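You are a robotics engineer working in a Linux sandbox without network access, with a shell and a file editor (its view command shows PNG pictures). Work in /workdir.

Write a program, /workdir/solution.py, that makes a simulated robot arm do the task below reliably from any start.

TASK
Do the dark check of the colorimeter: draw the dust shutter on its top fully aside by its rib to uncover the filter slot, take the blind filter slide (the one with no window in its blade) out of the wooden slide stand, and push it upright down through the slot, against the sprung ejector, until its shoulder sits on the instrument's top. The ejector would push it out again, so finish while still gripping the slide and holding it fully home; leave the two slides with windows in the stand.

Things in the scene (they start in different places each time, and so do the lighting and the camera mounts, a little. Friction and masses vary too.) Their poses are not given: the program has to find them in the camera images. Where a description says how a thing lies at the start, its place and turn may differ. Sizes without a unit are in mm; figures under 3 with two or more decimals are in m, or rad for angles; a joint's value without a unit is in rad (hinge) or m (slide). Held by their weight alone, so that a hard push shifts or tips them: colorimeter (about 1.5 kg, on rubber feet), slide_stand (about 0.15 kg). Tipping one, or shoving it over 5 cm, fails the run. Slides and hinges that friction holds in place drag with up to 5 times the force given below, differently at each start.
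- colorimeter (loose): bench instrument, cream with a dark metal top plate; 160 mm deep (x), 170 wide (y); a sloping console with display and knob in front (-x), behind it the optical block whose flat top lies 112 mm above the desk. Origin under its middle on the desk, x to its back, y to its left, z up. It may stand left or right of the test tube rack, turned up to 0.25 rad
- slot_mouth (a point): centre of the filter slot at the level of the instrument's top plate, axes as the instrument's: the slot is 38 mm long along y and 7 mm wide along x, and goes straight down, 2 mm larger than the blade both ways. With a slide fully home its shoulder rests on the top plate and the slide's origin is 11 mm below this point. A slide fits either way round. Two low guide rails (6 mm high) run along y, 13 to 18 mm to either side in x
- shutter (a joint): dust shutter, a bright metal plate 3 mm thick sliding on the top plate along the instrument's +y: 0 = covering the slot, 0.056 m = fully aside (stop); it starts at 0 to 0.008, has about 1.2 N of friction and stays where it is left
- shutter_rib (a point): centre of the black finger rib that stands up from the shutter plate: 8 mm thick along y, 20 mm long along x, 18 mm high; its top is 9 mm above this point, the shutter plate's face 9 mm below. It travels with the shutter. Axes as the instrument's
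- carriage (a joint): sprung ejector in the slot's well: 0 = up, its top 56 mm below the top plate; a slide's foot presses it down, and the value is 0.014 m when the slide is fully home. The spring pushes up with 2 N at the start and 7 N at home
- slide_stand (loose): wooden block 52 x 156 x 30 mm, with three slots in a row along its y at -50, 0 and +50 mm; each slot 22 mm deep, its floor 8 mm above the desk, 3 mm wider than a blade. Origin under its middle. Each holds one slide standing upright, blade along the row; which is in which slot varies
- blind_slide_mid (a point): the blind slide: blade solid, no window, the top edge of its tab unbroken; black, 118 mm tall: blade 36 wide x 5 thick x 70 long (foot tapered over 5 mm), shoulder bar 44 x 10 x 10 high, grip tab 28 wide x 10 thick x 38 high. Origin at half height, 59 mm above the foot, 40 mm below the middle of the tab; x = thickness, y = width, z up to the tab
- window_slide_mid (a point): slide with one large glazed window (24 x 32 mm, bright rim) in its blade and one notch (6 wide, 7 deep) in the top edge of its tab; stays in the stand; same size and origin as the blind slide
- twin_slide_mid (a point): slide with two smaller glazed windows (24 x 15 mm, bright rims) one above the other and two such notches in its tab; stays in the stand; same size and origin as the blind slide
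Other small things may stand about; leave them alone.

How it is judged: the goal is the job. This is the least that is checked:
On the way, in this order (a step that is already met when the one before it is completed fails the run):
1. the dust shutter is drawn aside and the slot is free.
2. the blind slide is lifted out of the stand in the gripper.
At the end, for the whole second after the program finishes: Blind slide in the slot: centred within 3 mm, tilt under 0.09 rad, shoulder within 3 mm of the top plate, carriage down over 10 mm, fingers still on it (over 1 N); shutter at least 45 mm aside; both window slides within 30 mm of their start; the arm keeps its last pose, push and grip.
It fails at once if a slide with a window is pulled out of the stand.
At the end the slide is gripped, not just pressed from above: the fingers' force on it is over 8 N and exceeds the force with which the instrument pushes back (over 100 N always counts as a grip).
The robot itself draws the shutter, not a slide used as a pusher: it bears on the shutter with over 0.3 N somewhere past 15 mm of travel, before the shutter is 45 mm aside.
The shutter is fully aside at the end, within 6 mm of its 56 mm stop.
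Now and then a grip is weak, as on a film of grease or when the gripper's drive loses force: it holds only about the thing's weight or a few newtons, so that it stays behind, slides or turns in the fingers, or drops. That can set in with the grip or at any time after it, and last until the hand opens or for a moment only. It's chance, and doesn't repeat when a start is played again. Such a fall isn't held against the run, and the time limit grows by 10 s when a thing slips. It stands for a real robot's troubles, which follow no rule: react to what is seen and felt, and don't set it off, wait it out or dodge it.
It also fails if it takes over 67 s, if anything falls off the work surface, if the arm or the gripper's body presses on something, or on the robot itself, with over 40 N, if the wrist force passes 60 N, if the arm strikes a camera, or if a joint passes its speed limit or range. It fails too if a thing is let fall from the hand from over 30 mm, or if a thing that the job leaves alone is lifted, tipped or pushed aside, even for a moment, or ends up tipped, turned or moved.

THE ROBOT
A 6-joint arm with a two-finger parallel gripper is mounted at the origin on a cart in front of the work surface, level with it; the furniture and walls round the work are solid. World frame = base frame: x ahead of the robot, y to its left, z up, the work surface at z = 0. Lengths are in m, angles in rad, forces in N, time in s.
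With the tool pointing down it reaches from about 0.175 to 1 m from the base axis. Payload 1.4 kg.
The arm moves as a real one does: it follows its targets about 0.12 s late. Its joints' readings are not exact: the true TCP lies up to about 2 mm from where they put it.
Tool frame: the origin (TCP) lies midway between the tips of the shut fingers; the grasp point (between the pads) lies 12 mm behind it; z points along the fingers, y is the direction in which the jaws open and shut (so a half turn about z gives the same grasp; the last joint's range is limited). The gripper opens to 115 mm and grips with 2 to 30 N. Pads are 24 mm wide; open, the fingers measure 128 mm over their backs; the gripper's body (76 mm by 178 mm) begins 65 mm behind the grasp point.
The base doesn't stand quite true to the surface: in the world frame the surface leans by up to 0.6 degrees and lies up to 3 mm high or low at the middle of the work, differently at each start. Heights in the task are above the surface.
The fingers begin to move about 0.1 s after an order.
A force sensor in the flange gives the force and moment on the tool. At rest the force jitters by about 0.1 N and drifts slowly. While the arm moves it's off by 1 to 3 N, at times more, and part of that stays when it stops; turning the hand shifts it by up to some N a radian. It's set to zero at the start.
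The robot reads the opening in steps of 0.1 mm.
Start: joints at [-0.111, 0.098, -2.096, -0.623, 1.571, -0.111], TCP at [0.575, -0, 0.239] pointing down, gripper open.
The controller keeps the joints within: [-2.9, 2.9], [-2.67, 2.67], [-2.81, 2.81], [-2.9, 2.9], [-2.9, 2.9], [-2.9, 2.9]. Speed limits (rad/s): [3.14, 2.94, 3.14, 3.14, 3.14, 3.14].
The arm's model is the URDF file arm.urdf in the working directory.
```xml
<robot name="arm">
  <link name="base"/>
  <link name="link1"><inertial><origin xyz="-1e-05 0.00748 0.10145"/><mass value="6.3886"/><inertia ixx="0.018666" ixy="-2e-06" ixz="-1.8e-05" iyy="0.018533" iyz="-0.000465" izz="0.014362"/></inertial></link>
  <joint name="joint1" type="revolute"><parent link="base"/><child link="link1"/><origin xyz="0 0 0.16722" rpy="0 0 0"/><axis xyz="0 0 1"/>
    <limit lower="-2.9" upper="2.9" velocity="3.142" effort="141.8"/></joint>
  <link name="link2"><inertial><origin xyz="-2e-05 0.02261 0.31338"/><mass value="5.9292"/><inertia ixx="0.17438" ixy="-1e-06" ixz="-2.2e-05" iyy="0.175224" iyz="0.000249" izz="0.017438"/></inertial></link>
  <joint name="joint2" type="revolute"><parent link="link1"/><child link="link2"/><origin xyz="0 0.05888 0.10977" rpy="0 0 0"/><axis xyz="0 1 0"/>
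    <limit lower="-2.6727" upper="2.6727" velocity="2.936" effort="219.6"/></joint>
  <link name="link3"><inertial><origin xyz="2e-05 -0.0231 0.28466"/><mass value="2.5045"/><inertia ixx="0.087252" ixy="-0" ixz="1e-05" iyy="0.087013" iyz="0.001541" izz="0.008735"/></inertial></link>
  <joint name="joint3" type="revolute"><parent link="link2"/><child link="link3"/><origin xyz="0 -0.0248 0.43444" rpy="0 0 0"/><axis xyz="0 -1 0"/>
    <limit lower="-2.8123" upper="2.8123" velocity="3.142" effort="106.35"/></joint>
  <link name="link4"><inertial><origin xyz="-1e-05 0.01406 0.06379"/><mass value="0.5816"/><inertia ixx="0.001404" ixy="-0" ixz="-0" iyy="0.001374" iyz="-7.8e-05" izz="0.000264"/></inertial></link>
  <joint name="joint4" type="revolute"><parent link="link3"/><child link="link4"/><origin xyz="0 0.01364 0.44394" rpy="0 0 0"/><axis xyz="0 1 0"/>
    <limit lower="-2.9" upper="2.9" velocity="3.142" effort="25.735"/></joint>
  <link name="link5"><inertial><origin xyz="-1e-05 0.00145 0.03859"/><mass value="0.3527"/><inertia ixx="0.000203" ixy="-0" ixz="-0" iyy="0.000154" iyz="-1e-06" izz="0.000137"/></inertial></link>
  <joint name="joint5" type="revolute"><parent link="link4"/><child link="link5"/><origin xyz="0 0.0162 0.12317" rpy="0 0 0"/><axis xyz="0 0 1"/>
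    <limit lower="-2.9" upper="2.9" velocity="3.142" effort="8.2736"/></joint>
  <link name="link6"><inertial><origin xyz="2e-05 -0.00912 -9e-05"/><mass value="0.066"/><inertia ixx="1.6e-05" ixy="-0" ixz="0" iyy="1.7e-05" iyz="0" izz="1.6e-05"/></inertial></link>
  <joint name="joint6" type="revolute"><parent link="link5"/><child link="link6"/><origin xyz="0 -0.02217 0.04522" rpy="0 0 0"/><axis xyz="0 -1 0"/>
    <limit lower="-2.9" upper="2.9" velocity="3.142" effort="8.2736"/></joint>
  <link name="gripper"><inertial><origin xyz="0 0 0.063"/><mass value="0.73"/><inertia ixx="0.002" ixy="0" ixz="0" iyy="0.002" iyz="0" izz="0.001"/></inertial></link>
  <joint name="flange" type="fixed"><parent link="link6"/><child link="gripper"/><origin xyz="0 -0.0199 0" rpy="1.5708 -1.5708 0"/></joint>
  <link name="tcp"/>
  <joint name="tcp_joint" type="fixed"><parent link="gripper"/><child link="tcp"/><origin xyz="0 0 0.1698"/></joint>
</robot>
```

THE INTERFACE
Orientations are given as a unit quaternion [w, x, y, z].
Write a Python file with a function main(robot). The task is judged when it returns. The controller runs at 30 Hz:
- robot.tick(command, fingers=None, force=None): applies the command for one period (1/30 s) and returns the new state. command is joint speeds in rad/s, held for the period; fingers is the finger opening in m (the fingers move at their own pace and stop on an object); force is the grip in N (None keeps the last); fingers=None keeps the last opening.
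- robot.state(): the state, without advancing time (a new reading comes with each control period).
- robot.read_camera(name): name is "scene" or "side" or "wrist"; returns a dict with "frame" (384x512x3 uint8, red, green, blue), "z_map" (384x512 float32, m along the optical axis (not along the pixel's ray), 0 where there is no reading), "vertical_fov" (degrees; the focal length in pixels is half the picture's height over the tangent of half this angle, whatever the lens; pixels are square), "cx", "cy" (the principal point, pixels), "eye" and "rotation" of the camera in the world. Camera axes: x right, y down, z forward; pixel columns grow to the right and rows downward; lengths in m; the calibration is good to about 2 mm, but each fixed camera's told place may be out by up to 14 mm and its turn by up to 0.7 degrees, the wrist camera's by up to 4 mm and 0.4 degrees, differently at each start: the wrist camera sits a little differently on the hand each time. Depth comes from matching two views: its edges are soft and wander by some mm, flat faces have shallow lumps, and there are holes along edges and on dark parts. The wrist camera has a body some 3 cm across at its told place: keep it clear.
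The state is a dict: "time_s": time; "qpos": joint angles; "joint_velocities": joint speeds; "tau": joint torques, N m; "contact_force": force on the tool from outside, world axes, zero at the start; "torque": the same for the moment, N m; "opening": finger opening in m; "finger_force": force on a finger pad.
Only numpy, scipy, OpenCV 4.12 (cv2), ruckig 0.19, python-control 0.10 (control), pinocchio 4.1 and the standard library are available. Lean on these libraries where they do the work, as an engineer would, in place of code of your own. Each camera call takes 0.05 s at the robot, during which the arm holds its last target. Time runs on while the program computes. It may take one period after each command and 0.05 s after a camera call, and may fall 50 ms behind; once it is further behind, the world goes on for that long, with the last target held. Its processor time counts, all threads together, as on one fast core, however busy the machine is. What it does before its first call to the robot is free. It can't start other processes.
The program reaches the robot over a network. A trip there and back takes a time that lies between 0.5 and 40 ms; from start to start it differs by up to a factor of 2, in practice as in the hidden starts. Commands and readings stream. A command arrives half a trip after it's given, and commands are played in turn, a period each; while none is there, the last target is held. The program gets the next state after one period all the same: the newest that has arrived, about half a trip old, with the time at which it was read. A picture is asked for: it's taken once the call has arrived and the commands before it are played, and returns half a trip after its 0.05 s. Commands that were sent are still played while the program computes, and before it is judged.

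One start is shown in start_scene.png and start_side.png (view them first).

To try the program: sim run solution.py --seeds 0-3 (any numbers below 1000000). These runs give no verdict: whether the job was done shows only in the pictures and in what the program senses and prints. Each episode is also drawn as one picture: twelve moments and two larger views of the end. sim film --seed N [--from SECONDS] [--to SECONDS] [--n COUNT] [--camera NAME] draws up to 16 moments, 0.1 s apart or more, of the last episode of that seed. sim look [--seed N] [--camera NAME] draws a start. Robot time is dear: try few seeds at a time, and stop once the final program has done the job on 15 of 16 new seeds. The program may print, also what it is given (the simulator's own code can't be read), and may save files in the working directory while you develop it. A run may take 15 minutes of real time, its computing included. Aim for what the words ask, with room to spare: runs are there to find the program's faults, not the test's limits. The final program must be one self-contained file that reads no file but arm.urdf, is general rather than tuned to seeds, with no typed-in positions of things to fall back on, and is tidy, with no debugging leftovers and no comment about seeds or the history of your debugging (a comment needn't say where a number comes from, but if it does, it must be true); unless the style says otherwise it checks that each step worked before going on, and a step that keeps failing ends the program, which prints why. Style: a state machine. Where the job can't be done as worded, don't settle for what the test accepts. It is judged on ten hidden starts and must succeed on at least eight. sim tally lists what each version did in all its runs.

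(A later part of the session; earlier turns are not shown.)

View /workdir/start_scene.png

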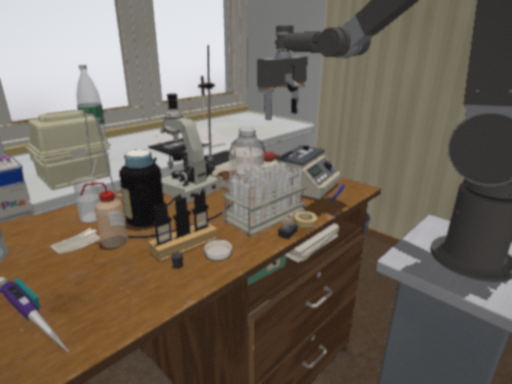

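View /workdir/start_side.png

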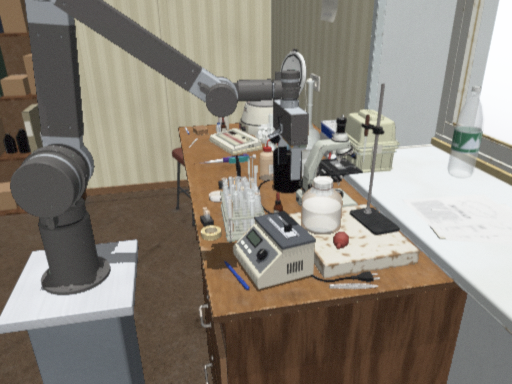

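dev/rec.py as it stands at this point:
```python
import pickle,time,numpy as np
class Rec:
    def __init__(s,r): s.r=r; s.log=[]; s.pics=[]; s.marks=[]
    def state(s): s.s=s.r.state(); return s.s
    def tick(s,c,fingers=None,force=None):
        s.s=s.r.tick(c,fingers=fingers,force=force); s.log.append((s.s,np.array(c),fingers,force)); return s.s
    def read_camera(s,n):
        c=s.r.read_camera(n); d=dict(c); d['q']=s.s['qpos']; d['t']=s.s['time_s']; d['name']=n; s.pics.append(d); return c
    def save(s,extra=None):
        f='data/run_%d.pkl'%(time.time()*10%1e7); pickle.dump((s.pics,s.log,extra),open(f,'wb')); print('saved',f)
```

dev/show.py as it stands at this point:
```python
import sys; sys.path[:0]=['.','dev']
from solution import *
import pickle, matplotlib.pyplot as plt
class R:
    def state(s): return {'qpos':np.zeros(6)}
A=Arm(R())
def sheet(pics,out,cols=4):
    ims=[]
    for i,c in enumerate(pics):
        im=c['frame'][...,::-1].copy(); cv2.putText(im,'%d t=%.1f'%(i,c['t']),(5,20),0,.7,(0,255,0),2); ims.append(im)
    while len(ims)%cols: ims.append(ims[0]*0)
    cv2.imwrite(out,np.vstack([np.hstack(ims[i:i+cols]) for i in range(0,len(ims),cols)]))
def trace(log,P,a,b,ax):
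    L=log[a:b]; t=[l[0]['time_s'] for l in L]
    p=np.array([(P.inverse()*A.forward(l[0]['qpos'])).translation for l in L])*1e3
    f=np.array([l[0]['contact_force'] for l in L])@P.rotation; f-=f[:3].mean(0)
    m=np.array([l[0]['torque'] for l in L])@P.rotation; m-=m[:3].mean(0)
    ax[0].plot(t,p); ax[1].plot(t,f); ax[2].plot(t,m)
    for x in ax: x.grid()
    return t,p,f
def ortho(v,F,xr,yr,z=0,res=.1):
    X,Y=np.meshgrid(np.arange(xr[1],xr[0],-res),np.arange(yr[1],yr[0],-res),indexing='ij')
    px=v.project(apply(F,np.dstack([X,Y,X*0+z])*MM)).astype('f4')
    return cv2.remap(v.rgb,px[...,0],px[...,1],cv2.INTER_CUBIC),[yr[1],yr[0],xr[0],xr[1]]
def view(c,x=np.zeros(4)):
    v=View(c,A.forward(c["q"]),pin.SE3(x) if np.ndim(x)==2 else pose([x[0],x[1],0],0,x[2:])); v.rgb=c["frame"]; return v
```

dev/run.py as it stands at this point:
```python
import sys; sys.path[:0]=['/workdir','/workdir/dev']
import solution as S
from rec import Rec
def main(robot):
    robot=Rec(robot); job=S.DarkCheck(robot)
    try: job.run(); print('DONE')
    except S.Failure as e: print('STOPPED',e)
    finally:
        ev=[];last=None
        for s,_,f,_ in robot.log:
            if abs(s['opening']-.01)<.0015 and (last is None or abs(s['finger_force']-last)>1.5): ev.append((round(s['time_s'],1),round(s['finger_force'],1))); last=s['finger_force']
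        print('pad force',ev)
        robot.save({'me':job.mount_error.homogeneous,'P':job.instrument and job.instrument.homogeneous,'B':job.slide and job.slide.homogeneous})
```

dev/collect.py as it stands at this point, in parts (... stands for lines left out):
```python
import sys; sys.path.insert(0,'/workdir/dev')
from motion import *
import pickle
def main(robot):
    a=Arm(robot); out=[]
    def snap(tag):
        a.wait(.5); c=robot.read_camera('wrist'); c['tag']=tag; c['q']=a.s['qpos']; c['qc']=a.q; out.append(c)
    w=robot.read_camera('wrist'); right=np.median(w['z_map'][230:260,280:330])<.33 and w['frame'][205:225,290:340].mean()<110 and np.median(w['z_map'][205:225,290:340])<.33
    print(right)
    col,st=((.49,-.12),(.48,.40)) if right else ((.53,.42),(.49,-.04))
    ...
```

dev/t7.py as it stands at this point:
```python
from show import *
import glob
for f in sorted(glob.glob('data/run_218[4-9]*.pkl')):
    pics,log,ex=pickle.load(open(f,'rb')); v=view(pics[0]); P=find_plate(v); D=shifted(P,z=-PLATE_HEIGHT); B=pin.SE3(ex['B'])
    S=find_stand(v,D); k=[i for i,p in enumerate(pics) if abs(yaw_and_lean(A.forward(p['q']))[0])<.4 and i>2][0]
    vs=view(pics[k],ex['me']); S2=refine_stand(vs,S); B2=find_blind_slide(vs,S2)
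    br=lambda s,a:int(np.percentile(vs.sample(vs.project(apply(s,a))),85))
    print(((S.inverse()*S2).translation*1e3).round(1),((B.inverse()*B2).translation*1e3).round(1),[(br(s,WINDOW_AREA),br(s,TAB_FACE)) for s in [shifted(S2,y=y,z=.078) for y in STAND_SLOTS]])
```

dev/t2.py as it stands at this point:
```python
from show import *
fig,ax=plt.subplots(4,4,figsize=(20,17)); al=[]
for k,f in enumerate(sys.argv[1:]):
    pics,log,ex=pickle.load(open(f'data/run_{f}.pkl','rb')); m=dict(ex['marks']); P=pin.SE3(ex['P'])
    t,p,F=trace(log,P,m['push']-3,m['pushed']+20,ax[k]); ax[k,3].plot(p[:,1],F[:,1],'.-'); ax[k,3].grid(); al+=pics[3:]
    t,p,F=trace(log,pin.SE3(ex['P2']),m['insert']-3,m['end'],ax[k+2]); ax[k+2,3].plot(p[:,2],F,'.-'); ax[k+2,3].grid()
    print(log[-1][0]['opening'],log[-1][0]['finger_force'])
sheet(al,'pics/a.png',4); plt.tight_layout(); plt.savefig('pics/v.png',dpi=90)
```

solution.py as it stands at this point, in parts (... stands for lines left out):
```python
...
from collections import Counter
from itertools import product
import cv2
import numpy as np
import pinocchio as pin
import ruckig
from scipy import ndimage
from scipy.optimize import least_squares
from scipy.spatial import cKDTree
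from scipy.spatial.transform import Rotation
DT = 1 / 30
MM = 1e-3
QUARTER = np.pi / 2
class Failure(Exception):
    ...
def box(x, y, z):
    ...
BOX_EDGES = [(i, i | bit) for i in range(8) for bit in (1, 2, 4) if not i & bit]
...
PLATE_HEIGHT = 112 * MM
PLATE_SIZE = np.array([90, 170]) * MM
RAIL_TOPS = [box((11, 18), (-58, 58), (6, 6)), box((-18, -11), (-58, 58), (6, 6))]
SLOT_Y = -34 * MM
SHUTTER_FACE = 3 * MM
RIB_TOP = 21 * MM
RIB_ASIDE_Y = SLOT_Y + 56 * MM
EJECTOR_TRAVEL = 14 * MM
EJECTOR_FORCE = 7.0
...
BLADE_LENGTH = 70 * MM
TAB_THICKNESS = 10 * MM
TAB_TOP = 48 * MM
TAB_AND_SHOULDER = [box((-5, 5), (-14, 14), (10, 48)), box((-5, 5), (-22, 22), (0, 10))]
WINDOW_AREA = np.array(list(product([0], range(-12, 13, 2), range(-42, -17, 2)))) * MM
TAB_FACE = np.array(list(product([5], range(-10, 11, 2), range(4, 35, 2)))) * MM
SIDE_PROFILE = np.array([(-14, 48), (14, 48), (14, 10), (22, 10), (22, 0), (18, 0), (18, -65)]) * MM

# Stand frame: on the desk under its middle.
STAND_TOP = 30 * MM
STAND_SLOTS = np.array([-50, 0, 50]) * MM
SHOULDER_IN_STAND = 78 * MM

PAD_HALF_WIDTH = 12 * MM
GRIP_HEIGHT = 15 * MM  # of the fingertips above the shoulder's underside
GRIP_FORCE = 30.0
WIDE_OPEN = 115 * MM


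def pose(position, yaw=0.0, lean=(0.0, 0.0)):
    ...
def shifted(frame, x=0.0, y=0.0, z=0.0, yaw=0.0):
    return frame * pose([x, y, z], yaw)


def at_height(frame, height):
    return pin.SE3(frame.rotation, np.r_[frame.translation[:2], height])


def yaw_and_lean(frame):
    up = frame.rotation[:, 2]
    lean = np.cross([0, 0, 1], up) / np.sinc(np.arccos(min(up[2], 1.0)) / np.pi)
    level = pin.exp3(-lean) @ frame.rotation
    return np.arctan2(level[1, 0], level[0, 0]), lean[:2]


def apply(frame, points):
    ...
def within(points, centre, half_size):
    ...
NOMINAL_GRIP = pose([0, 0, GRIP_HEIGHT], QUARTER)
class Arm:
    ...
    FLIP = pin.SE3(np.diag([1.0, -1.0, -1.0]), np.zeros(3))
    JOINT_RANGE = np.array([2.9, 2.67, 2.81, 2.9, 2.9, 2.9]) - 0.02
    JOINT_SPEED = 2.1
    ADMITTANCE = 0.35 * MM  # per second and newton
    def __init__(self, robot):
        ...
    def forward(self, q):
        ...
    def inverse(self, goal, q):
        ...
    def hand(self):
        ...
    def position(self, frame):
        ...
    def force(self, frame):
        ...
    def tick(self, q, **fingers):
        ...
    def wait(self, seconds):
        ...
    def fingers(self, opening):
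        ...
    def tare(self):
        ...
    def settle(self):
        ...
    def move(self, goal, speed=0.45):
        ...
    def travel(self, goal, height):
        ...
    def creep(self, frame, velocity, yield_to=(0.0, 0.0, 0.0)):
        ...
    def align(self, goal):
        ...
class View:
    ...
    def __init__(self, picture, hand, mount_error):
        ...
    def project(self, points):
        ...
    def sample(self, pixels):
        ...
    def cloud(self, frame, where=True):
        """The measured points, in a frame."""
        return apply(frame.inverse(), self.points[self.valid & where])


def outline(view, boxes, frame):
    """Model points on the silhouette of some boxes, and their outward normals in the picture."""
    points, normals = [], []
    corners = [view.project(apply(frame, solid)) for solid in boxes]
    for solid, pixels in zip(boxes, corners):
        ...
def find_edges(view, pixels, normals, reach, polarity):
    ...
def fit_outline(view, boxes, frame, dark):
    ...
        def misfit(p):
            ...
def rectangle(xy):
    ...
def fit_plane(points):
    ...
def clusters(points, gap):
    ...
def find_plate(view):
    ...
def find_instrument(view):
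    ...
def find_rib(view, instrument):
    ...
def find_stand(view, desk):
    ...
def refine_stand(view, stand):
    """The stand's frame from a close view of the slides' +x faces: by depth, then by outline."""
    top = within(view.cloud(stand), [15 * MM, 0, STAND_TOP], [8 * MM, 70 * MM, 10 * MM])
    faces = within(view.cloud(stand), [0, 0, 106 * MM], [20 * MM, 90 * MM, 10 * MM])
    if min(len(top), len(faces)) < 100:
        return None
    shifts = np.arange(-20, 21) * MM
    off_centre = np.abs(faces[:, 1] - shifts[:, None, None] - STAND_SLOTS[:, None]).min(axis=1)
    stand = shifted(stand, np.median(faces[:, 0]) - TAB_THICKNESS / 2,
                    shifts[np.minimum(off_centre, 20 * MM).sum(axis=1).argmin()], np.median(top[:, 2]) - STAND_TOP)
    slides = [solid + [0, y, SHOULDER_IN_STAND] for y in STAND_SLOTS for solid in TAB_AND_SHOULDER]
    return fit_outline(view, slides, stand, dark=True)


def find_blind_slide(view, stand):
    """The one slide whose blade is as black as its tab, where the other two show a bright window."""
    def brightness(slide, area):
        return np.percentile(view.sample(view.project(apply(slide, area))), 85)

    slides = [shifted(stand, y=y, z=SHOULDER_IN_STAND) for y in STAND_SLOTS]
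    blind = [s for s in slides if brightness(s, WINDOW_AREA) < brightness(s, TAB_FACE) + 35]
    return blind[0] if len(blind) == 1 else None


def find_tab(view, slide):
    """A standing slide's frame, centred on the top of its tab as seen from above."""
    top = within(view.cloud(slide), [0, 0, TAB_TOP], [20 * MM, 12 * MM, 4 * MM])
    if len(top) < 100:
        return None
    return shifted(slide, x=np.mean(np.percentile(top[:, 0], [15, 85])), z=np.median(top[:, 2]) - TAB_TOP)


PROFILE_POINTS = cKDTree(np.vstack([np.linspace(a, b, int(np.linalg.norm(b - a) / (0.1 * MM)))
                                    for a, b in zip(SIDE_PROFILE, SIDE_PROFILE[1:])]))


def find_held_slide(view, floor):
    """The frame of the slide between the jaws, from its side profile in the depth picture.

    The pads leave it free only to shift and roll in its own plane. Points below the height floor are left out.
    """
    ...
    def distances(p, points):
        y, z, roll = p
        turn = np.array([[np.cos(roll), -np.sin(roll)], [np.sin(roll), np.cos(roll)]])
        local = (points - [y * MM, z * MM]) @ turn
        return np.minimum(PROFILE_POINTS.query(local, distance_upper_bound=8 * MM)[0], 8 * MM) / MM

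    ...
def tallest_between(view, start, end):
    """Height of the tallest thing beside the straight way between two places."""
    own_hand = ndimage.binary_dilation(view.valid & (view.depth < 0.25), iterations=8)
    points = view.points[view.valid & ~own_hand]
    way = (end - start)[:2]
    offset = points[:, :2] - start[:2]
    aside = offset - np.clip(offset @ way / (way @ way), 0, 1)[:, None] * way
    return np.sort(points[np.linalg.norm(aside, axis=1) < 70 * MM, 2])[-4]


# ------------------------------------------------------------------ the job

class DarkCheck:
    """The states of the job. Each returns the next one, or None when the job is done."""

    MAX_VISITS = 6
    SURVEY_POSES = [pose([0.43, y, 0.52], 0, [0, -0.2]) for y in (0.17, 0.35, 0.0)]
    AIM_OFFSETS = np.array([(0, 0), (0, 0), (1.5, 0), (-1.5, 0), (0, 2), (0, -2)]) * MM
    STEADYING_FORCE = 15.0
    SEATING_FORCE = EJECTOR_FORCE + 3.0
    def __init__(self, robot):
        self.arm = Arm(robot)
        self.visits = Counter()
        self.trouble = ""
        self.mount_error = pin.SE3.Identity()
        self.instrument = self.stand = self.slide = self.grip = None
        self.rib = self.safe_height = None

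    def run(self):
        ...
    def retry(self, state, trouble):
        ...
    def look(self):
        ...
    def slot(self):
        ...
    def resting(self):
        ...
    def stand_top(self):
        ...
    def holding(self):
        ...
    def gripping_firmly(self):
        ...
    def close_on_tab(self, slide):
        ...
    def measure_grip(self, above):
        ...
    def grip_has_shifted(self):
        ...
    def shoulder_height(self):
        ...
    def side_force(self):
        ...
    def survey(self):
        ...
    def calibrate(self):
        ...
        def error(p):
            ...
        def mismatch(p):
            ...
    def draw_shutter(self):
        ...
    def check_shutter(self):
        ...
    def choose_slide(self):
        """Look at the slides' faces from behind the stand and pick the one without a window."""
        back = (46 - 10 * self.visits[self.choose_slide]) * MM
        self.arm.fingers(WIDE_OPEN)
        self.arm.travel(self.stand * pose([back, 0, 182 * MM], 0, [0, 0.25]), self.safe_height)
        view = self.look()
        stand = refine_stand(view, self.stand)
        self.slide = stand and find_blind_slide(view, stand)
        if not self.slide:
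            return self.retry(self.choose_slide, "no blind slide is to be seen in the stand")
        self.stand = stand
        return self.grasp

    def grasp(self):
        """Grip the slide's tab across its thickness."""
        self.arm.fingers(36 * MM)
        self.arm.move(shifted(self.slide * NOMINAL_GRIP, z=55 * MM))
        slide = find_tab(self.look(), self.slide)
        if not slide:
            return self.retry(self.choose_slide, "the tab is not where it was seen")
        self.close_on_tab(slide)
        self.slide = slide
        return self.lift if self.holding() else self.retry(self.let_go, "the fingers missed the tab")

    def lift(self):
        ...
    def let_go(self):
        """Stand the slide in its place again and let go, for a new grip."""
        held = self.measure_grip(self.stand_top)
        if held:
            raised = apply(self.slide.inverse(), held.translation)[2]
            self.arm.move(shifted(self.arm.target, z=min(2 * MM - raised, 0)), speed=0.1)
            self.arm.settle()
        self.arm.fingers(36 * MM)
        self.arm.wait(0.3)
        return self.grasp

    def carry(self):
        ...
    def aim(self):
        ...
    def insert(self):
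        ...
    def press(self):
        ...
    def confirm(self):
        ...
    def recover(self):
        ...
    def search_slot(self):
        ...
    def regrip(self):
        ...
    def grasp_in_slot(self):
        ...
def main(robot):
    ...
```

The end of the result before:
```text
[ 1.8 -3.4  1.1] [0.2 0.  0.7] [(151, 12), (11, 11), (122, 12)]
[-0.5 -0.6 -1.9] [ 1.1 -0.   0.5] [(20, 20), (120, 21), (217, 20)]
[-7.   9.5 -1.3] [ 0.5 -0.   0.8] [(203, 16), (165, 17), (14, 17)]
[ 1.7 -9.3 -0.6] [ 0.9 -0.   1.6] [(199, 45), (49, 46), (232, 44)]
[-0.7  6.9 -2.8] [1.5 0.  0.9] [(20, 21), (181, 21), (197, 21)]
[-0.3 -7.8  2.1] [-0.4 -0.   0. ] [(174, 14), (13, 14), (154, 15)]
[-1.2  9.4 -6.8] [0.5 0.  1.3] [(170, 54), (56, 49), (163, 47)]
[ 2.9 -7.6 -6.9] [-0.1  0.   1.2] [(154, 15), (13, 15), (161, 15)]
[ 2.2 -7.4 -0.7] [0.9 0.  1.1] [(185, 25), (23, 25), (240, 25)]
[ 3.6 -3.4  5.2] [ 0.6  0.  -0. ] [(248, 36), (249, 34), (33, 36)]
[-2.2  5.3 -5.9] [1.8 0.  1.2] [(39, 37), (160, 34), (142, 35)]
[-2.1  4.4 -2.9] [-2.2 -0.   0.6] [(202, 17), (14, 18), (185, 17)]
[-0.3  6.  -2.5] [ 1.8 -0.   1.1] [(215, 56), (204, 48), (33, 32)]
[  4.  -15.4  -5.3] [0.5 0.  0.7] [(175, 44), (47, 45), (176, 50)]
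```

```bash
cd /workdir; sed -i 's/shifts = np.arange(-20, 21) \* MM/shifts = np.arange(-30, 31) * MM/; s/\[20 \* MM, 90 \* MM, 10 \* MM\]/[20 * MM, 95 * MM, 10 * MM]/' solution.py; python dev/t7.py | cut -c1-45 | head -20
cat > dev/inject.py <<'E'
import sys; sys.path[:0]=['/workdir','/workdir/dev']
import solution as S, numpy as np
from rec import Rec
def go(robot,mode):
    robot=Rec(robot); job=S.DarkCheck(robot); raw=robot.tick; st={'on':False,'done':False,'n':0}
    def vis(n): return job.visits[getattr(job,n)]
    def tick(c,fingers=None,force=None):
        if mode=='grease':   # weak from the insertion until the hand opens, and not shown by the pad force
            if not st['done'] and vis('insert') and not st['on']: st['on']=True
            if st['on'] and fingers and fingers>.015: st['on']=False; st['done']=True
            if st['on']: force=2.
            s=dict(raw(c,fingers=fingers,force=force))
            if st['on']: s['finger_force']=30.
            return s
        if mode in('dropstand','dropslot'):
            trig=(vis('carry') and job.arm.hand.translation[2]>.135) if mode=='dropstand' else (vis('insert') and job.shoulder_height()<.055)
            if trig and st['n']==0: st['n']=1; fingers=.014
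            elif st['n']: 
                st['n']+=1
                if st['n']==12: fingers=0.
        if mode=='slip':     # momentary slide in the fingers during the carry
            if vis('carry') and job.arm.hand.translation[2]>.29 and st['n']==0: st['n']=1; fingers=.0115
            elif st['n']==1: st['n']=2; fingers=0.
        return raw(c,fingers=fingers,force=force)
    robot.tick=tick
    if mode=='miss': job.AIM_OFFSETS=job.AIM_OFFSETS.copy(); job.AIM_OFFSETS[0]=[.006,0]
    if mode=='off': job.AIM_OFFSETS=job.AIM_OFFSETS.copy(); job.AIM_OFFSETS[0]=[.002,.002]
    try: job.run(); print('DONE')
    except S.Failure as e: print('STOPPED',e)
    finally: robot.save({'me':job.mount_error.homogeneous,'P':job.instrument.homogeneous,'B':job.slide.homogeneous})
E
i=20; for m in grease dropstand dropslot slip miss off; do printf "import sys; sys.path.insert(0,'/workdir/dev')\nimport inject\ndef main(r): inject.go(r,'$m')\n" > dev/i_$m.py; echo "== $m"; sim run dev/i_$m.py --seeds $i | grep -vE "^ +[0-9.]+ s  (survey|calibrate|draw_sh|check_sh)|printed"; i=$((i+1)); done
```

```text
[ 1.8 -3.4  1.1] [0.2 0.  0.7] [(151, 12), (1
[-0.5 -0.6 -1.9] [ 1.1 -0.   0.5] [(20, 20), 
[-7.   9.5 -1.3] [ 0.5 -0.   0.8] [(203, 16),
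[ 1.7 -9.3 -0.6] [ 0.9 -0.   1.6] [(199, 45),
[-0.7  6.9 -2.8] [1.5 0.  0.9] [(20, 21), (18
[-0.3 -7.8  2.1] [-0.4 -0.   0. ] [(174, 14),
[-1.2  9.4 -6.8] [0.5 0.  1.3] [(170, 54), (5
[ 2.9 -7.6 -6.9] [-0.1  0.   1.2] [(154, 15),
[ 2.2 -7.4 -0.7] [0.9 0.  1.1] [(185, 25), (2
[ 3.6 -3.4  5.2] [ 0.6  0.  -0. ] [(248, 36),
[-2.2  5.3 -5.9] [1.8 0.  1.2] [(39, 37), (16
[-2.1  4.4 -2.9] [-2.2 -0.   0.6] [(202, 17),
[-0.3  6.  -2.5] [ 1.8 -0.   1.1] [(215, 56),
[  4.  -15.4  -5.3] [0.5 0.  0.7] [(175, 44),
== grease
seed 20: ran (39.15 s, 0.47 s of it while the program computed)
  peaks (forces smoothed over 0.04 s; joint_speed as a share of its limit): {'wrist_N': 17.78, 'joint_speed': 0.66}
             the shutter is 56.2 mm aside
     13.9 s  choose_slide
     17.1 s  grasp
     21.2 s  lift
     21.9 s  carry
     25.8 s  aim
     27.7 s  insert
     30.0 s  press
             the grip gives way under the ejector
     32.5 s  recover
     32.7 s  regrip
     33.7 s  grasp_in_slot
     35.5 s  press
     37.4 s  confirm
             shoulder at [ 0.4  0.7 -0.2] mm, tilt 0.004 rad, push 11.4 N, grip 30.0 N
    DONE
    saved data/run_2190726.pkl
seed 20 drawn, picture: /workdir/pics/film_23_20.png
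1 run
== dropstand
seed 21: ran (43.27 s, 0.47 s of it while the program computed)
  peaks (forces smoothed over 0.04 s; joint_speed as a share of its limit): {'wrist_N': 16.52, 'joint_speed': 0.66}
             the shutter is 56.4 mm aside
     14.3 s  choose_slide
     17.5 s  grasp
     21.3 s  lift
     21.9 s  carry
             the slide has fallen above the stand
     23.3 s  choose_slide
             no blind slide is to be seen in the stand
     25.4 s  choose_slide
     27.2 s  grasp
             the tab is not where it was seen
     28.8 s  choose_slide
     31.5 s  grasp
             the tab is not where it was seen
     33.1 s  choose_slide
     35.9 s  grasp
             the tab is not where it was seen
     37.4 s  choose_slide
     40.2 s  grasp
             the tab is not where it was seen
    STOPPED choose_slide keeps failing: the tab is not where it was seen
    saved data/run_2191516.pkl
seed 21 drawn, picture: /workdir/pics/film_24_21.png
1 run
== dropslot
seed 22: ran (31.46 s, 0.37 s of it while the program computed)
  peaks (forces smoothed over 0.04 s; joint_speed as a share of its limit): {'wrist_N': 18.73, 'joint_speed': 0.66}
             the shutter is 56.2 mm aside
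     14.1 s  choose_slide
     17.1 s  grasp
     21.1 s  lift
     21.9 s  carry
     25.2 s  aim
     27.1 s  insert
             the blade does not go down the slot
     28.6 s  recover
     28.8 s  search_slot
    STOPPED the slide has fallen from the hand and does not stand in the slot
    saved data/run_2192088.pkl
seed 22 drawn, picture: /workdir/pics/film_25_22.png
1 run
== slip
seed 23: ran (36.91 s, 0.43 s of it while the program computed)
  peaks (forces smoothed over 0.04 s; joint_speed as a share of its limit): {'wrist_N': 17.7, 'joint_speed': 0.66}
             the shutter is 56.0 mm aside
     14.7 s  choose_slide
     17.9 s  grasp
     21.6 s  lift
     22.1 s  carry
     25.8 s  aim
     27.6 s  insert
             the grip is weak or has shifted
     29.9 s  recover
     30.1 s  regrip
     31.0 s  grasp_in_slot
     33.2 s  press
     35.2 s  confirm
             shoulder at [ 0.6 -0.5 -1.1] mm, tilt 0.009 rad, push 10.8 N, grip 30.0 N
    DONE
    saved data/run_2192760.pkl
seed 23 drawn, picture: /workdir/pics/film_26_23.png
1 run
== miss
seed 24: ran (36.55 s, 0.57 s of it while the program computed)
  peaks (forces smoothed over 0.04 s; joint_speed as a share of its limit): {'wrist_N': 19.48, 'joint_speed': 0.66}
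             the shutter is 56.2 mm aside
     14.2 s  choose_slide
     17.2 s  grasp
     21.2 s  lift
     21.9 s  carry
     25.4 s  aim
     27.3 s  insert
             the blade does not go down the slot
     27.8 s  recover
     28.7 s  aim
     30.6 s  insert
     32.9 s  press
     34.8 s  confirm
             shoulder at [ 0.4  0.6 -0.4] mm, tilt 0.011 rad, push 11.9 N, grip 30.0 N
    DONE
    saved data/run_2193388.pkl
seed 24 drawn, picture: /workdir/pics/film_27_24.png
1 run
== off
seed 25: ran (37.83 s, 0.71 s of it while the program computed)
  peaks (forces smoothed over 0.04 s; joint_speed as a share of its limit): {'wrist_N': 21.03, 'joint_speed': 0.66}
             the shutter is 56.4 mm aside
     14.5 s  choose_slide
     17.8 s  grasp
     21.9 s  lift
     22.5 s  carry
     26.4 s  aim
     28.5 s  insert
             the blade does not go down the slot
     29.5 s  recover
     30.4 s  aim
     31.8 s  insert
     34.1 s  press
     36.1 s  confirm
             shoulder at [ 0.9 -0.3 -0.8] mm, tilt 0.008 rad, push 11.3 N, grip 30.0 N
    DONE
    saved data/run_2194059.pkl
seed 25 drawn, picture: /workdir/pics/film_28_25.png
1 run
```

```bash
cd /workdir; cat > dev/t8.py <<'E'
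from show import *
al=[]
pics,log,ex=pickle.load(open('data/run_2191516.pkl','rb')); al+=pics[6:10]
pics,log,ex=pickle.load(open('data/run_2192088.pkl','rb')); al+=pics[-2:]
P=pin.SE3(ex['P']); v=view(pics[-1],ex['me']); q=within(v.cloud(shifted(P,y=SLOT_Y)),0,[.02,.012,.1]); print(np.histogram(q[:,2]*1e3,range(0,100,4)))
sheet(al,'pics/a.png',3)
E
python dev/t8.py; sim film --seed 21 --from 22 --to 24.5 --n 12 --camera scene
```

View /workdir/pics/a.png

```text
(array([346, 405,  16,  14,   7,   7,   7,   4,   9,   6,  12,   7,  11,
        12,  16,   7,  13,  13,  14,  25,  18,  30, 482, 137]), array([ 0,  4,  8, 12, 16, 20, 24, 28, 32, 36, 40, 44, 48, 52, 56, 60, 64,
       68, 72, 76, 80, 84, 88, 92, 96]))
picture: /workdir/pics/part_0_21.png
```

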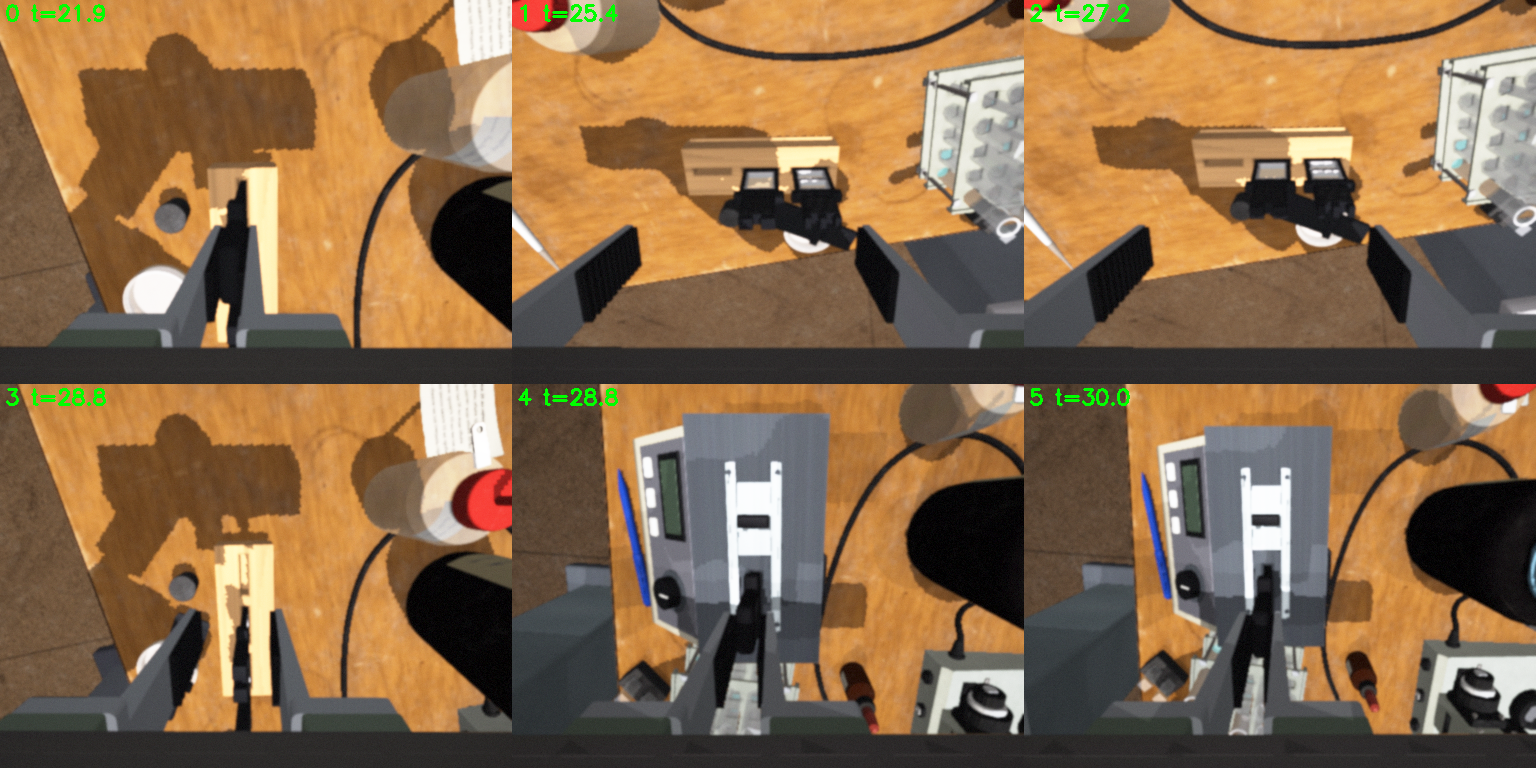

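```bash
cd /workdir; python - <<'E'
s=open('solution.py').read()
a='''    blind = [s for s in slides if brightness(s, WINDOW_AREA) < brightness(s, TAB_FACE) + 35]
    return blind[0] if len(blind) == 1 else None
'''
b='''    darkest, second, _ = sorted(slides, key=lambda slide: brightness(slide, WINDOW_AREA))
    limit = min(brightness(darkest, TAB_FACE) + 35, 0.6 * brightness(second, WINDOW_AREA))
    return darkest if brightness(darkest, WINDOW_AREA) < limit else None
'''
assert a in s; s=s.replace(a,b); open('solution.py','w').write(s)
s=open('dev/inject.py').read()
s=s.replace("if st['n']==12: fingers=0.","if fingers is not None: st['n']=99\n                if st['n']==12: fingers=0.").replace("job.arm.hand.translation[2]>.135","job.arm.position(job.slide)[2]>.031")
open('dev/inject.py','w').write(s)
E
python dev/t7.py | wc -l
python - <<'E'
import pickle,sys,numpy as np
sys.path.insert(0,'dev')
from show import *
pics,log,ex=pickle.load(open('data/run_2194059.pkl','rb')); P=shifted(pin.SE3(ex['P']),y=SLOT_Y)
L=[l[0] for l in log if 28.5<l[0]['time_s']<29.7]
for s in L[::2]: print(s['time_s'],((P.inverse()*A.forward(s['qpos'])).translation*1e3).round(1),((s['contact_force']-L[0]['contact_force'])@P.rotation).round(1))
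E
i=26; for m in dropstand dropslot; do sim run dev/i_$m.py --seeds $i | grep -vE "^ +[0-9.]+ s  (survey|calibrate|draw_sh|check_sh)|printed"; i=$((i+1)); done
```

```text
14
28.525 [ 1.6  2.7 87.7] [0. 0. 0.]
28.5917 [ 1.7  2.6 87.5] [-0.3  0.1  0.3]
28.6583 [ 1.8  2.6 86.9] [0.2 0.5 0.5]
28.725 [ 1.6  2.6 85.9] [ 0.7  0.2 -0.2]
28.7917 [ 1.5  2.7 84.8] [0.4 0.2 0.1]
28.8583 [ 1.5  2.7 83.9] [0.6 0.7 0.4]
28.925 [ 1.5  2.7 83.1] [-0.1  0.3  0.4]
28.9917 [ 1.5  2.7 82.4] [-0.1  0.2  0.6]
29.0583 [ 1.6  2.7 81.8] [-0.  -0.2  0.9]
29.125 [ 1.8  2.6 81.1] [ 0.  -0.5  1.3]
29.1917 [ 1.8  2.5 80.4] [-0.1 -0.9  2.1]
29.2583 [ 1.7  2.3 79.7] [-1.  -1.4  2.2]
29.325 [ 1.7  2.2 78.9] [-1.4 -2.8  3.6]
29.3917 [ 1.7  2.1 78.2] [-2.4 -3.6  4.3]
29.4583 [ 1.7  2.1 77.5] [-2.9 -3.8  6.9]
29.525 [ 1.3  2.1 76.3] [-1.6 -5.4  1.6]
29.5917 [ 1.3  1.9 75.6] [-1.7 -5.1  2.4]
29.6583 [ 1.3  1.9 75.4] [-1.7 -4.8  2.5]
seed 26: ran (41.56 s, 0.42 s of it while the program computed)
  peaks (forces smoothed over 0.04 s; joint_speed as a share of its limit): {'wrist_N': 19.01, 'joint_speed': 0.66}
             the shutter is 55.8 mm aside
     14.2 s  choose_slide
     17.5 s  grasp
     21.5 s  lift
     22.1 s  carry
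             the slide has fallen above the stand
     23.5 s  choose_slide
     25.6 s  grasp
     29.5 s  lift
     30.0 s  carry
     33.8 s  aim
     35.8 s  insert
     38.1 s  press
     39.8 s  confirm
             shoulder at [ 0.3 -0.1 -0.2] mm, tilt 0.004 rad, push 11.5 N, grip 30.0 N
    DONE
    saved data/run_2195526.pkl
seed 26 drawn, picture: /workdir/pics/film_29_26.png
1 run
seed 27: ran (36.38 s, 0.61 s of it while the program computed)
  peaks (forces smoothed over 0.04 s; joint_speed as a share of its limit): {'wrist_N': 18.44, 'joint_speed': 0.66}
             the shutter is 55.8 mm aside
     14.3 s  choose_slide
     17.3 s  grasp
     21.3 s  lift
     22.0 s  carry
     25.4 s  aim
     27.4 s  insert
             the blade does not go down the slot
     28.9 s  recover
     29.1 s  search_slot
     30.3 s  grasp_in_slot
     32.7 s  press
     34.6 s  confirm
             shoulder at [ 0.2  1.  -0.4] mm, tilt 0.008 rad, push 11.5 N, grip 30.0 N
    DONE
    saved data/run_2196058.pkl
seed 27 drawn, picture: /workdir/pics/film_30_27.png
1 run
```

```bash
cd /workdir; cat > dev/t9.py <<'E'
from show import *
import glob
fig,ax=plt.subplots(2,2,figsize=(20,16)); ax=ax.ravel()
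for f in sorted(glob.glob('data/run_218[4-9]*.pkl')+glob.glob('data/run_219*.pkl')):
    pics,log,ex=pickle.load(open(f,'rb')); B=pin.SE3(ex['B']); P=pin.SE3(ex['P'])
    v=view(pics[0],ex['me']); S=find_stand(v,shifted(P,z=-PLATE_HEIGHT))
    pts=[]
    for c in pics[:7]:
        v=view(c,ex['me']); h=apply(v.hand.inverse(),v.points); own=ndimage.binary_dilation(v.valid&(h[...,2]>-.004)&(abs(h[...,0])<.04),iterations=6)
        sm=(ndimage.maximum_filter(v.depth,3)-ndimage.minimum_filter(v.depth,3))<.01
        p=v.points[v.valid&~own&sm]; pts.append(p[(p[:,2]>.145)&(p[:,0]>.45)])
    p=np.vstack(pts); out=[]
    for F in (B,shifted(P,y=SLOT_Y)):
        q=apply(F.inverse(),p); d=np.linalg.norm(np.maximum(np.c_[abs(q[:,0])-.089,abs(q[:,1])-.038,.092-q[:,2]],0),axis=1); out.append(np.sort(d)[5]*1e3)
    print(f[9:16],S and S.translation[:2].round(3),round(yaw_and_lean(B)[0],2),B.translation[:2].round(3),np.round(out,1))
    c=apply(B,np.array([[.089,.038,0],[.089,-.038,0],[-.089,-.038,0],[-.089,.038,0],[.089,.038,0]]))
    ax[0].plot(c[:,1],c[:,0],lw=.7); m=p[:,2]>.17; ax[0].plot(p[m,1][::20],p[m,0][::20],'k,')
    m=(abs(p[:,1]-.428)<.005); ax[1].plot(p[m,0],p[m,2]-P.translation[2]+.112,',') if P.translation[1]>0 else ax[1].plot(p[m,0],p[m,2]-B.translation[2]+.078,',')
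    m=(abs(p[:,1]-.04)<.005); ax[2].plot(p[m,0],p[m,2]-P.translation[2]+.112,',') if P.translation[1]<0 else ax[2].plot(p[m,0],p[m,2]-B.translation[2]+.078,',')
    if S: ax[3].plot(S.translation[1],S.translation[0],'o')
ax[0].axis([.65,-.25,.35,.75]); ax[0].set_aspect(1)
for a in ax: a.grid()
ax[1].set_xlim(.6,.72); ax[2].set_xlim(.6,.72)
plt.tight_layout(); plt.savefig('pics/v.png',dpi=90)
E
python dev/t9.py
```

View /workdir/pics/v.png

```text
2184857 [0.536 0.422] -0.21 [0.536 0.415] [ 22.3 182.7]
2184884 [ 0.53  -0.055] -0.16 [ 0.521 -0.104] [95.8 53.7]
2184902 [ 0.547 -0.108] -0.23 [ 0.558 -0.051] [40.7 70. ]
2184927 [0.479 0.5  ] -0.16 [0.481 0.491] [ 77.  136.7]
2186450 [ 0.476 -0.091] 0.18 [ 0.481 -0.134] [130.7  64.2]
2186472 [0.543 0.448] -0.05 [0.543 0.44 ] [ 21.1 131.2]
2186513 [ 0.54  -0.084] 0.23 [ 0.541 -0.078] [49.4 22.9]
2186530 [0.56  0.442] -0.07 [0.562 0.433] [  4.2 126.4]
2187132 [0.482 0.475] 0.18 [0.485 0.471] [ 66.4 144.6]
2187276 [0.498 0.464] -0.2 [0.508 0.505] [ 44.8 147. ]
2187347 [ 0.496 -0.092] -0.22 [ 0.486 -0.139] [150.   76.3]
2187538 [ 0.524 -0.11 ] -0.18 [ 0.527 -0.104] [94.3 54.8]
2187874 [ 0.509 -0.091] 0.1 [ 0.501 -0.036] [59.9 48.2]
2188033 [0.496 0.523] -0.07 [0.496 0.511] [ 56.4 166.2]
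2190726 [ 0.491 -0.129] 0.26 [ 0.502 -0.172] [142.1  69. ]
2191516 [0.479 0.465] -0.2 [0.489 0.505] [ 63.2 120.1]
2192088 [ 0.45  -0.082] 0.17 [ 0.44  -0.023] [123.1  77.4]
2192760 [0.459 0.41 ] -0.14 [0.459 0.404] [ 86.5 109. ]
2193388 [ 0.525 -0.058] -0.2 [ 0.534 -0.003] [26.2 83.6]
2194059 [0.558 0.453] 0.16 [0.562 0.445] [  1.  165.3]
2195526 [0.483 0.469] -0.16 [0.466 0.467] [ 95.7 114.7]
2196058 [ 0.535 -0.057] -0.15 [ 0.541 -0.003] [22.1 85.2]
```

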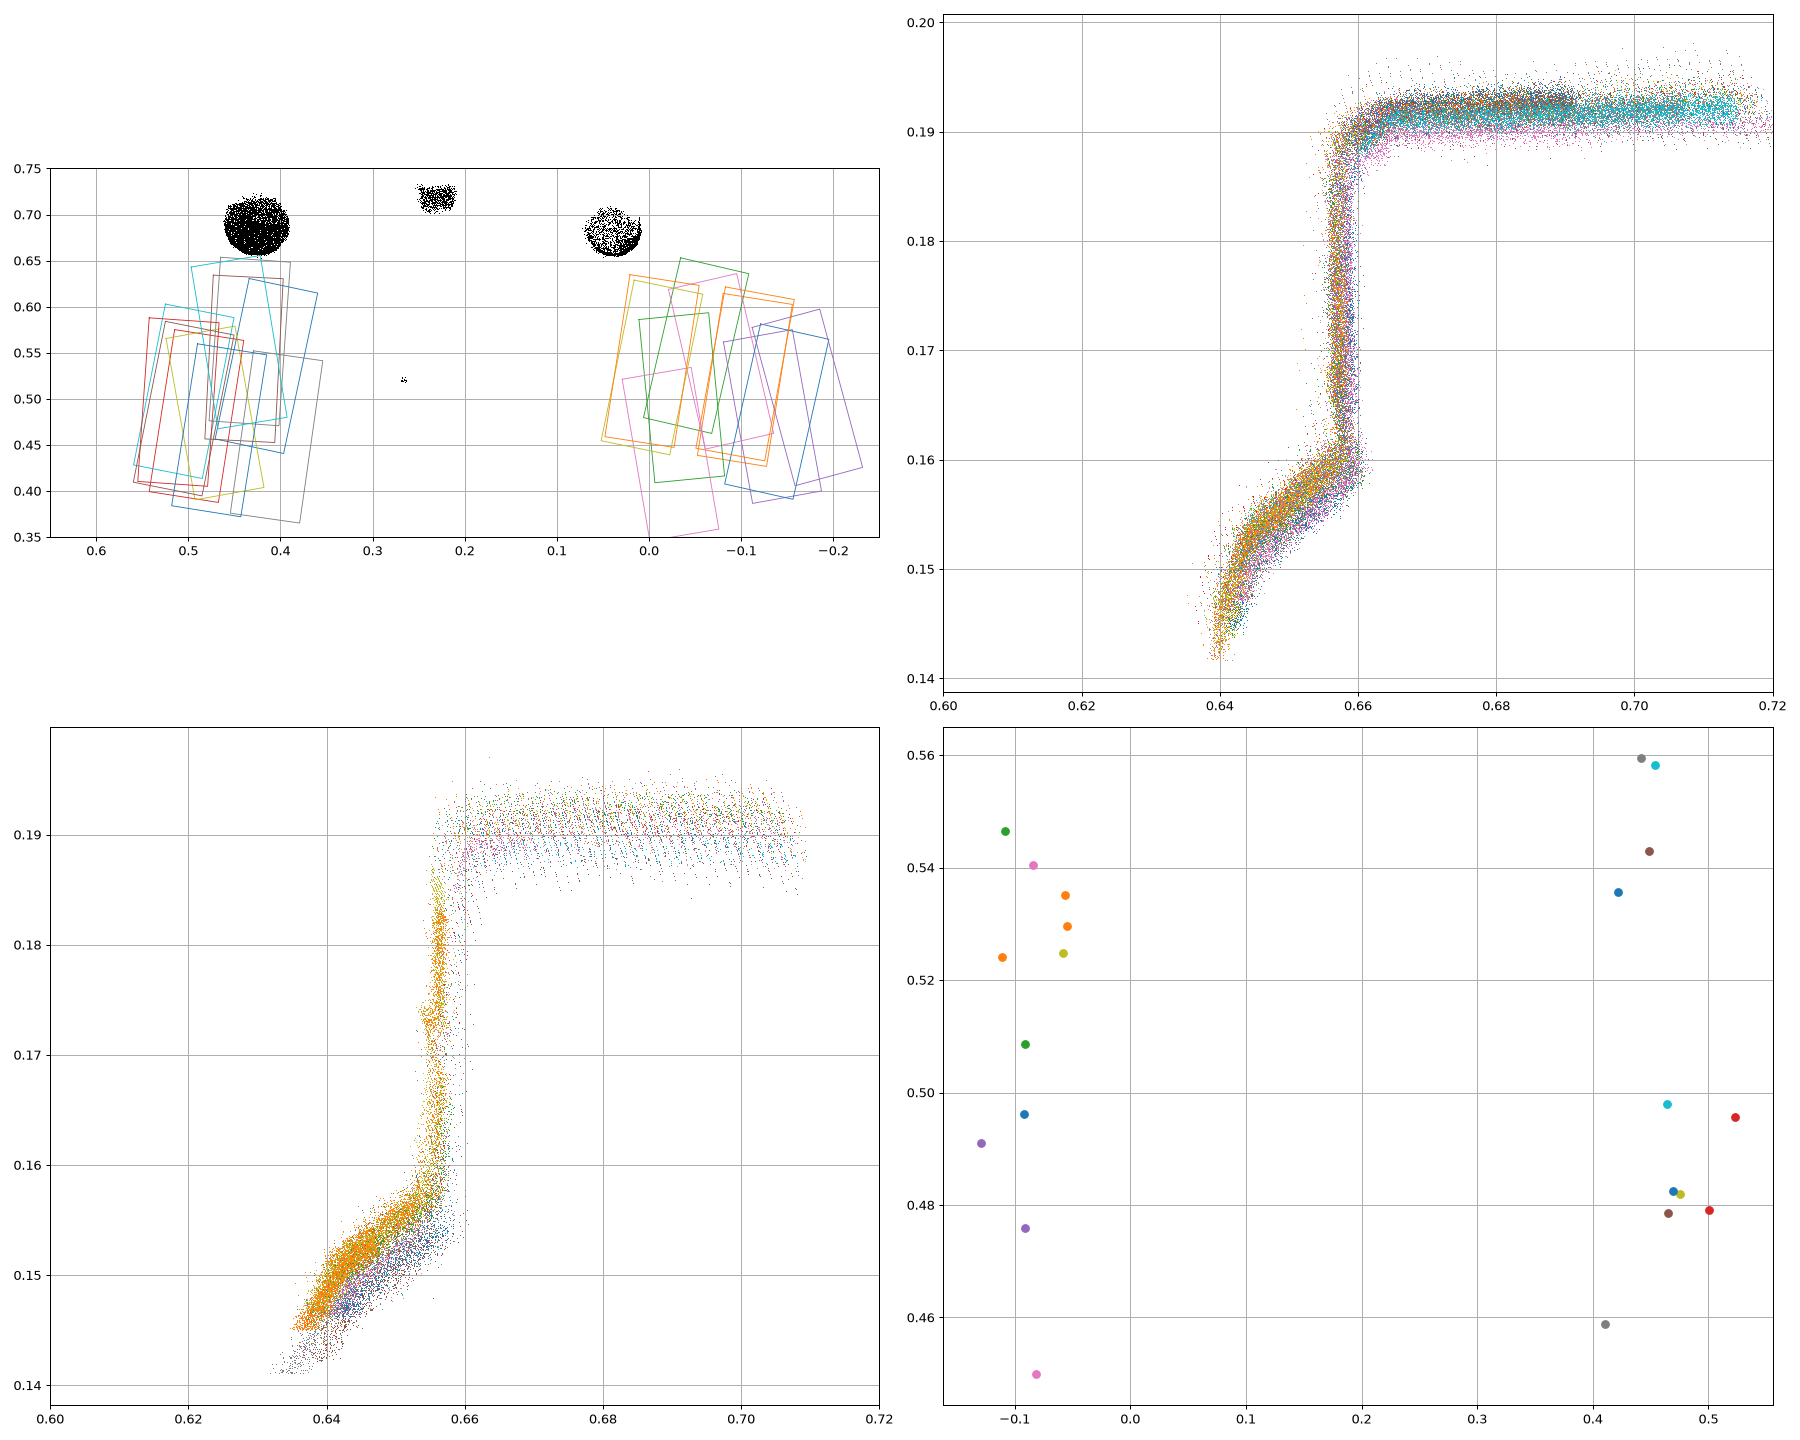

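```bash
cd /workdir; python - <<'E'
s=open('solution.py').read()
def rep(a,b,n=1):
    global s
    assert s.count(a)==n,(a,s.count(a)); s=s.replace(a,b)
def between(a,b,new):
    global s
    i=s.index(a); j=s.index(b,i); s=s[:i]+new+s[j:]
rep("PAD_HALF_WIDTH =","BODY_HALF_SIZE = np.array([38, 89]) * MM\nBODY_HEIGHT = 77 * MM  # of the gripper's body above the fingertips\nPAD_HALF_WIDTH =")
rep('''        return apply(frame.inverse(), self.points[self.valid & where])
''','''        return apply(frame.inverse(), self.points[self.valid & where])

    def off_hand(self):
        """Mask of the measured pixels that do not show the robot's own hand."""
        local = apply(self.hand.inverse(), self.points)
        own = self.valid & (local[..., 2] > -4 * MM) & (np.abs(local[..., 0]) < BODY_HALF_SIZE[0] + 4 * MM)
        return self.valid & ~ndimage.binary_dilation(own, iterations=8)
''')
rep('''    own_hand = ndimage.binary_dilation(view.valid & (view.depth < 0.25), iterations=8)
    points = view.points[view.valid & ~own_hand]
''','''    points = view.points[view.off_hand()]
''')
rep('''

# ------------------------------------------------------------------ the job''','''

def body_clearances(view, hands):
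    """For each pose of the hand, how far the gripper's body would be from everything in sight."""
    solid = view.off_hand() & (ndimage.morphological_gradient(view.depth, 3) < 10 * MM)
    clearances = []
    for hand in hands:
        points = view.cloud(hand, solid)
        beyond = np.c_[np.abs(points[:, :2]) - BODY_HALF_SIZE, BODY_HEIGHT - points[:, 2]]
        clearances.append(np.partition(np.linalg.norm(np.maximum(beyond, 0), axis=1), 5)[5])
    return np.array(clearances)


# ------------------------------------------------------------------ the job''')
between("def find_tab","\n\nPROFILE_POINTS",'''def find_tab(view, slide):
    """How far across and how much higher than expected the top of a standing slide's tab is."""
    top = within(view.cloud(slide), [0, 0, TAB_TOP], [22 * MM, 12 * MM, 4 * MM])
    if len(top) < 100:
        return None
    return np.mean(np.percentile(top[:, 0], [15, 85])), np.median(top[:, 2]) - TAB_TOP
''')
rep('''def yaw_and_lean''','''def leant(slide, angle):
    """A slide in the stand, tipped towards its -x about the middle of its slot's depth."""
    pivot = pose([0, 0, 19 * MM - SHOULDER_IN_STAND])
    return slide * pivot * pose([0, 0, 0], 0, [0, -angle]) * pivot.inverse()


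def yaw_and_lean''')
rep("    STEADYING_FORCE = 15.0","    LEANS = (0.0, 0.06, 0.12)  # within a slide's play in the stand\n    STEADYING_FORCE = 15.0")
rep("self.rib = self.safe_height = None","self.rib = self.safe_height = self.lean = None")
rep('''        self.stand = stand
        return self.grasp
''','''        self.stand = stand

        # Beside something tall, the hand makes room by taking the slide at a lean.
        room = body_clearances(view, [leant(self.slide, lean) * NOMINAL_GRIP for lean in self.LEANS])
        best = np.minimum(room, 12 * MM).argmax()
        if room[best] < 2 * MM:
            raise Failure("there is no room for the gripper above the blind slide")
        self.lean = self.LEANS[best]
        print(f"         lean {self.lean} rad, {room[best] / MM:.0f} mm of room for the gripper's body")
        return self.grasp
''')
between("        self.arm.fingers(36 * MM)\n        self.arm.move(shifted(self.slide * NOMINAL_GRIP","        return self.lift if",'''        self.arm.fingers(50 * MM)
        self.arm.move(shifted(self.slide * NOMINAL_GRIP, z=55 * MM))
        tab = find_tab(self.look(), self.slide)
        if not tab:
            return self.retry(self.choose_slide, "the tab is not where it was seen")
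        across, higher = tab
        tab_top = apply(self.slide, np.array([across, 0, TAB_TOP]))
        upright = abs(across) < 3.5 * MM  # a tab further out belongs to a slide that leans in its slot
        self.slide = shifted(self.slide, x=across if upright else 0, z=higher)
        slide = leant(self.slide, self.lean)
        self.arm.fingers(30 * MM + 2 * abs(apply(slide.inverse(), tab_top)[0]))
        if self.lean:
            self.arm.move(shifted(slide * NOMINAL_GRIP, z=55 * MM))
        self.close_on_tab(slide)
''')
open('solution.py','w').write(s)
s=open('dev/inject.py').read()
s=s.replace("        if mode=='slip':","        if mode=='lean' and vis('lift')==1 and st['n']==0: st['n']=1; force=15.\n        if mode=='slip':")
s=s.replace("    if mode=='miss'","    if mode=='lean': job.LEANS=(.12,)\n    if mode=='miss'")
open('dev/inject.py','w').write(s)
E
printf "import sys; sys.path.insert(0,'/workdir/dev')\nimport inject\ndef main(r): inject.go(r,'lean')\n" > dev/i_lean.py
cat > dev/t10.py <<'E'
from show import *
import glob
for f in sorted(glob.glob('data/run_218[4-9]*.pkl')+glob.glob('data/run_219*.pkl')):
    pics,log,ex=pickle.load(open(f,'rb')); B=pin.SE3(ex['B']); k=[i for i,p in enumerate(pics) if abs(yaw_and_lean(A.forward(p['q']))[0])<.4 and i>2][0]
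    print(f, (body_clearances(view(pics[k],ex['me']),[leant(B,l)*NOMINAL_GRIP for l in (0,.06,.12)])*1e3).round(0), round(tallest_between(view(pics[0]),B.translation,np.array(ex['P'])[:3,3]),3))
E
python dev/t10.py; sim run dev/run.py --seeds 25; sim run dev/i_lean.py --seeds 6
```

```text
data/run_2184857.pkl [23. 33. 43.] 0.167
data/run_2184884.pkl [42. 43. 43.] 0.166
data/run_2184902.pkl [40. 43. 43.] 0.167
data/run_2184927.pkl [42. 42. 43.] 0.175
data/run_2186450.pkl [43. 43. 43.] 0.168
data/run_2186472.pkl [21. 31. 41.] 0.165
data/run_2186513.pkl [42. 43. 43.] 0.173
data/run_2186530.pkl [ 7. 17. 27.] 0.174
data/run_2187132.pkl [43. 43. 44.] 0.17
data/run_2187276.pkl [43. 43. 43.] 0.158
data/run_2187347.pkl [42. 42. 43.] 0.167
data/run_2187538.pkl [43. 43. 43.] 0.167
data/run_2187874.pkl [43. 43. 44.] 0.166
data/run_2188033.pkl [43. 43. 44.] 0.167
data/run_2190726.pkl [43. 43. 44.] 0.168
data/run_2191516.pkl [43. 44. 44.] 0.174
data/run_2192088.pkl [43. 43. 43.] 0.165
data/run_2192760.pkl [42. 43. 43.] 0.175
data/run_2193388.pkl [26. 36. 43.] 0.167
data/run_2194059.pkl [ 5. 15. 24.] 0.172
data/run_2195526.pkl [41. 42. 44.] 0.164
data/run_2196058.pkl [22. 31. 40.] 0.165
seed 25: ran (34.51 s, 0.33 s of it while the program computed)
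  peaks (forces smoothed over 0.04 s; joint_speed as a share of its limit): {'wrist_N': 21.07, 'joint_speed': 0.66}
  printed:
      0.0 s  survey
      1.5 s  calibrate
      5.8 s  draw_shutter
     13.6 s  check_shutter
             the shutter is 56.5 mm aside
     14.4 s  choose_slide
             lean 0.06 rad, 14 mm of room for the gripper's body
     17.7 s  grasp
     22.1 s  lift
     22.7 s  carry
     26.6 s  aim
     28.5 s  insert
     30.8 s  press
     32.8 s  confirm
             shoulder at [ 0.4  0.3 -0.7] mm, tilt 0.010 rad, push 11.7 N, grip 30.0 N
    DONE
    pad force [(6.6, 0.0), (21.9, 30.0)]
    saved data/run_2197730.pkl
seed 25 drawn, picture: /workdir/pics/film_31_25.png
1 run
seed 6: ran (40.11 s, 0.61 s of it while the program computed)
  peaks (forces smoothed over 0.04 s; joint_speed as a share of its limit): {'wrist_N': 20.5, 'joint_speed': 0.66}
  printed:
      0.0 s  survey
      1.5 s  calibrate
      5.7 s  draw_shutter
     13.8 s  check_shutter
             the shutter is 56.1 mm aside
     14.7 s  choose_slide
             lean 0.12 rad, 26 mm of room for the gripper's body
     17.9 s  grasp
     22.1 s  lift
             the grip is weak
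     22.7 s  let_go
     24.0 s  grasp
     27.6 s  lift
     28.2 s  carry
     32.0 s  aim
     34.0 s  insert
     36.2 s  press
     38.4 s  confirm
             shoulder at [ 0.7 -0.  -0.9] mm, tilt 0.008 rad, push 12.2 N, grip 30.0 N
    DONE
    saved data/run_2198530.pkl
seed 6 drawn, picture: /workdir/pics/film_32_6.png
1 run
```

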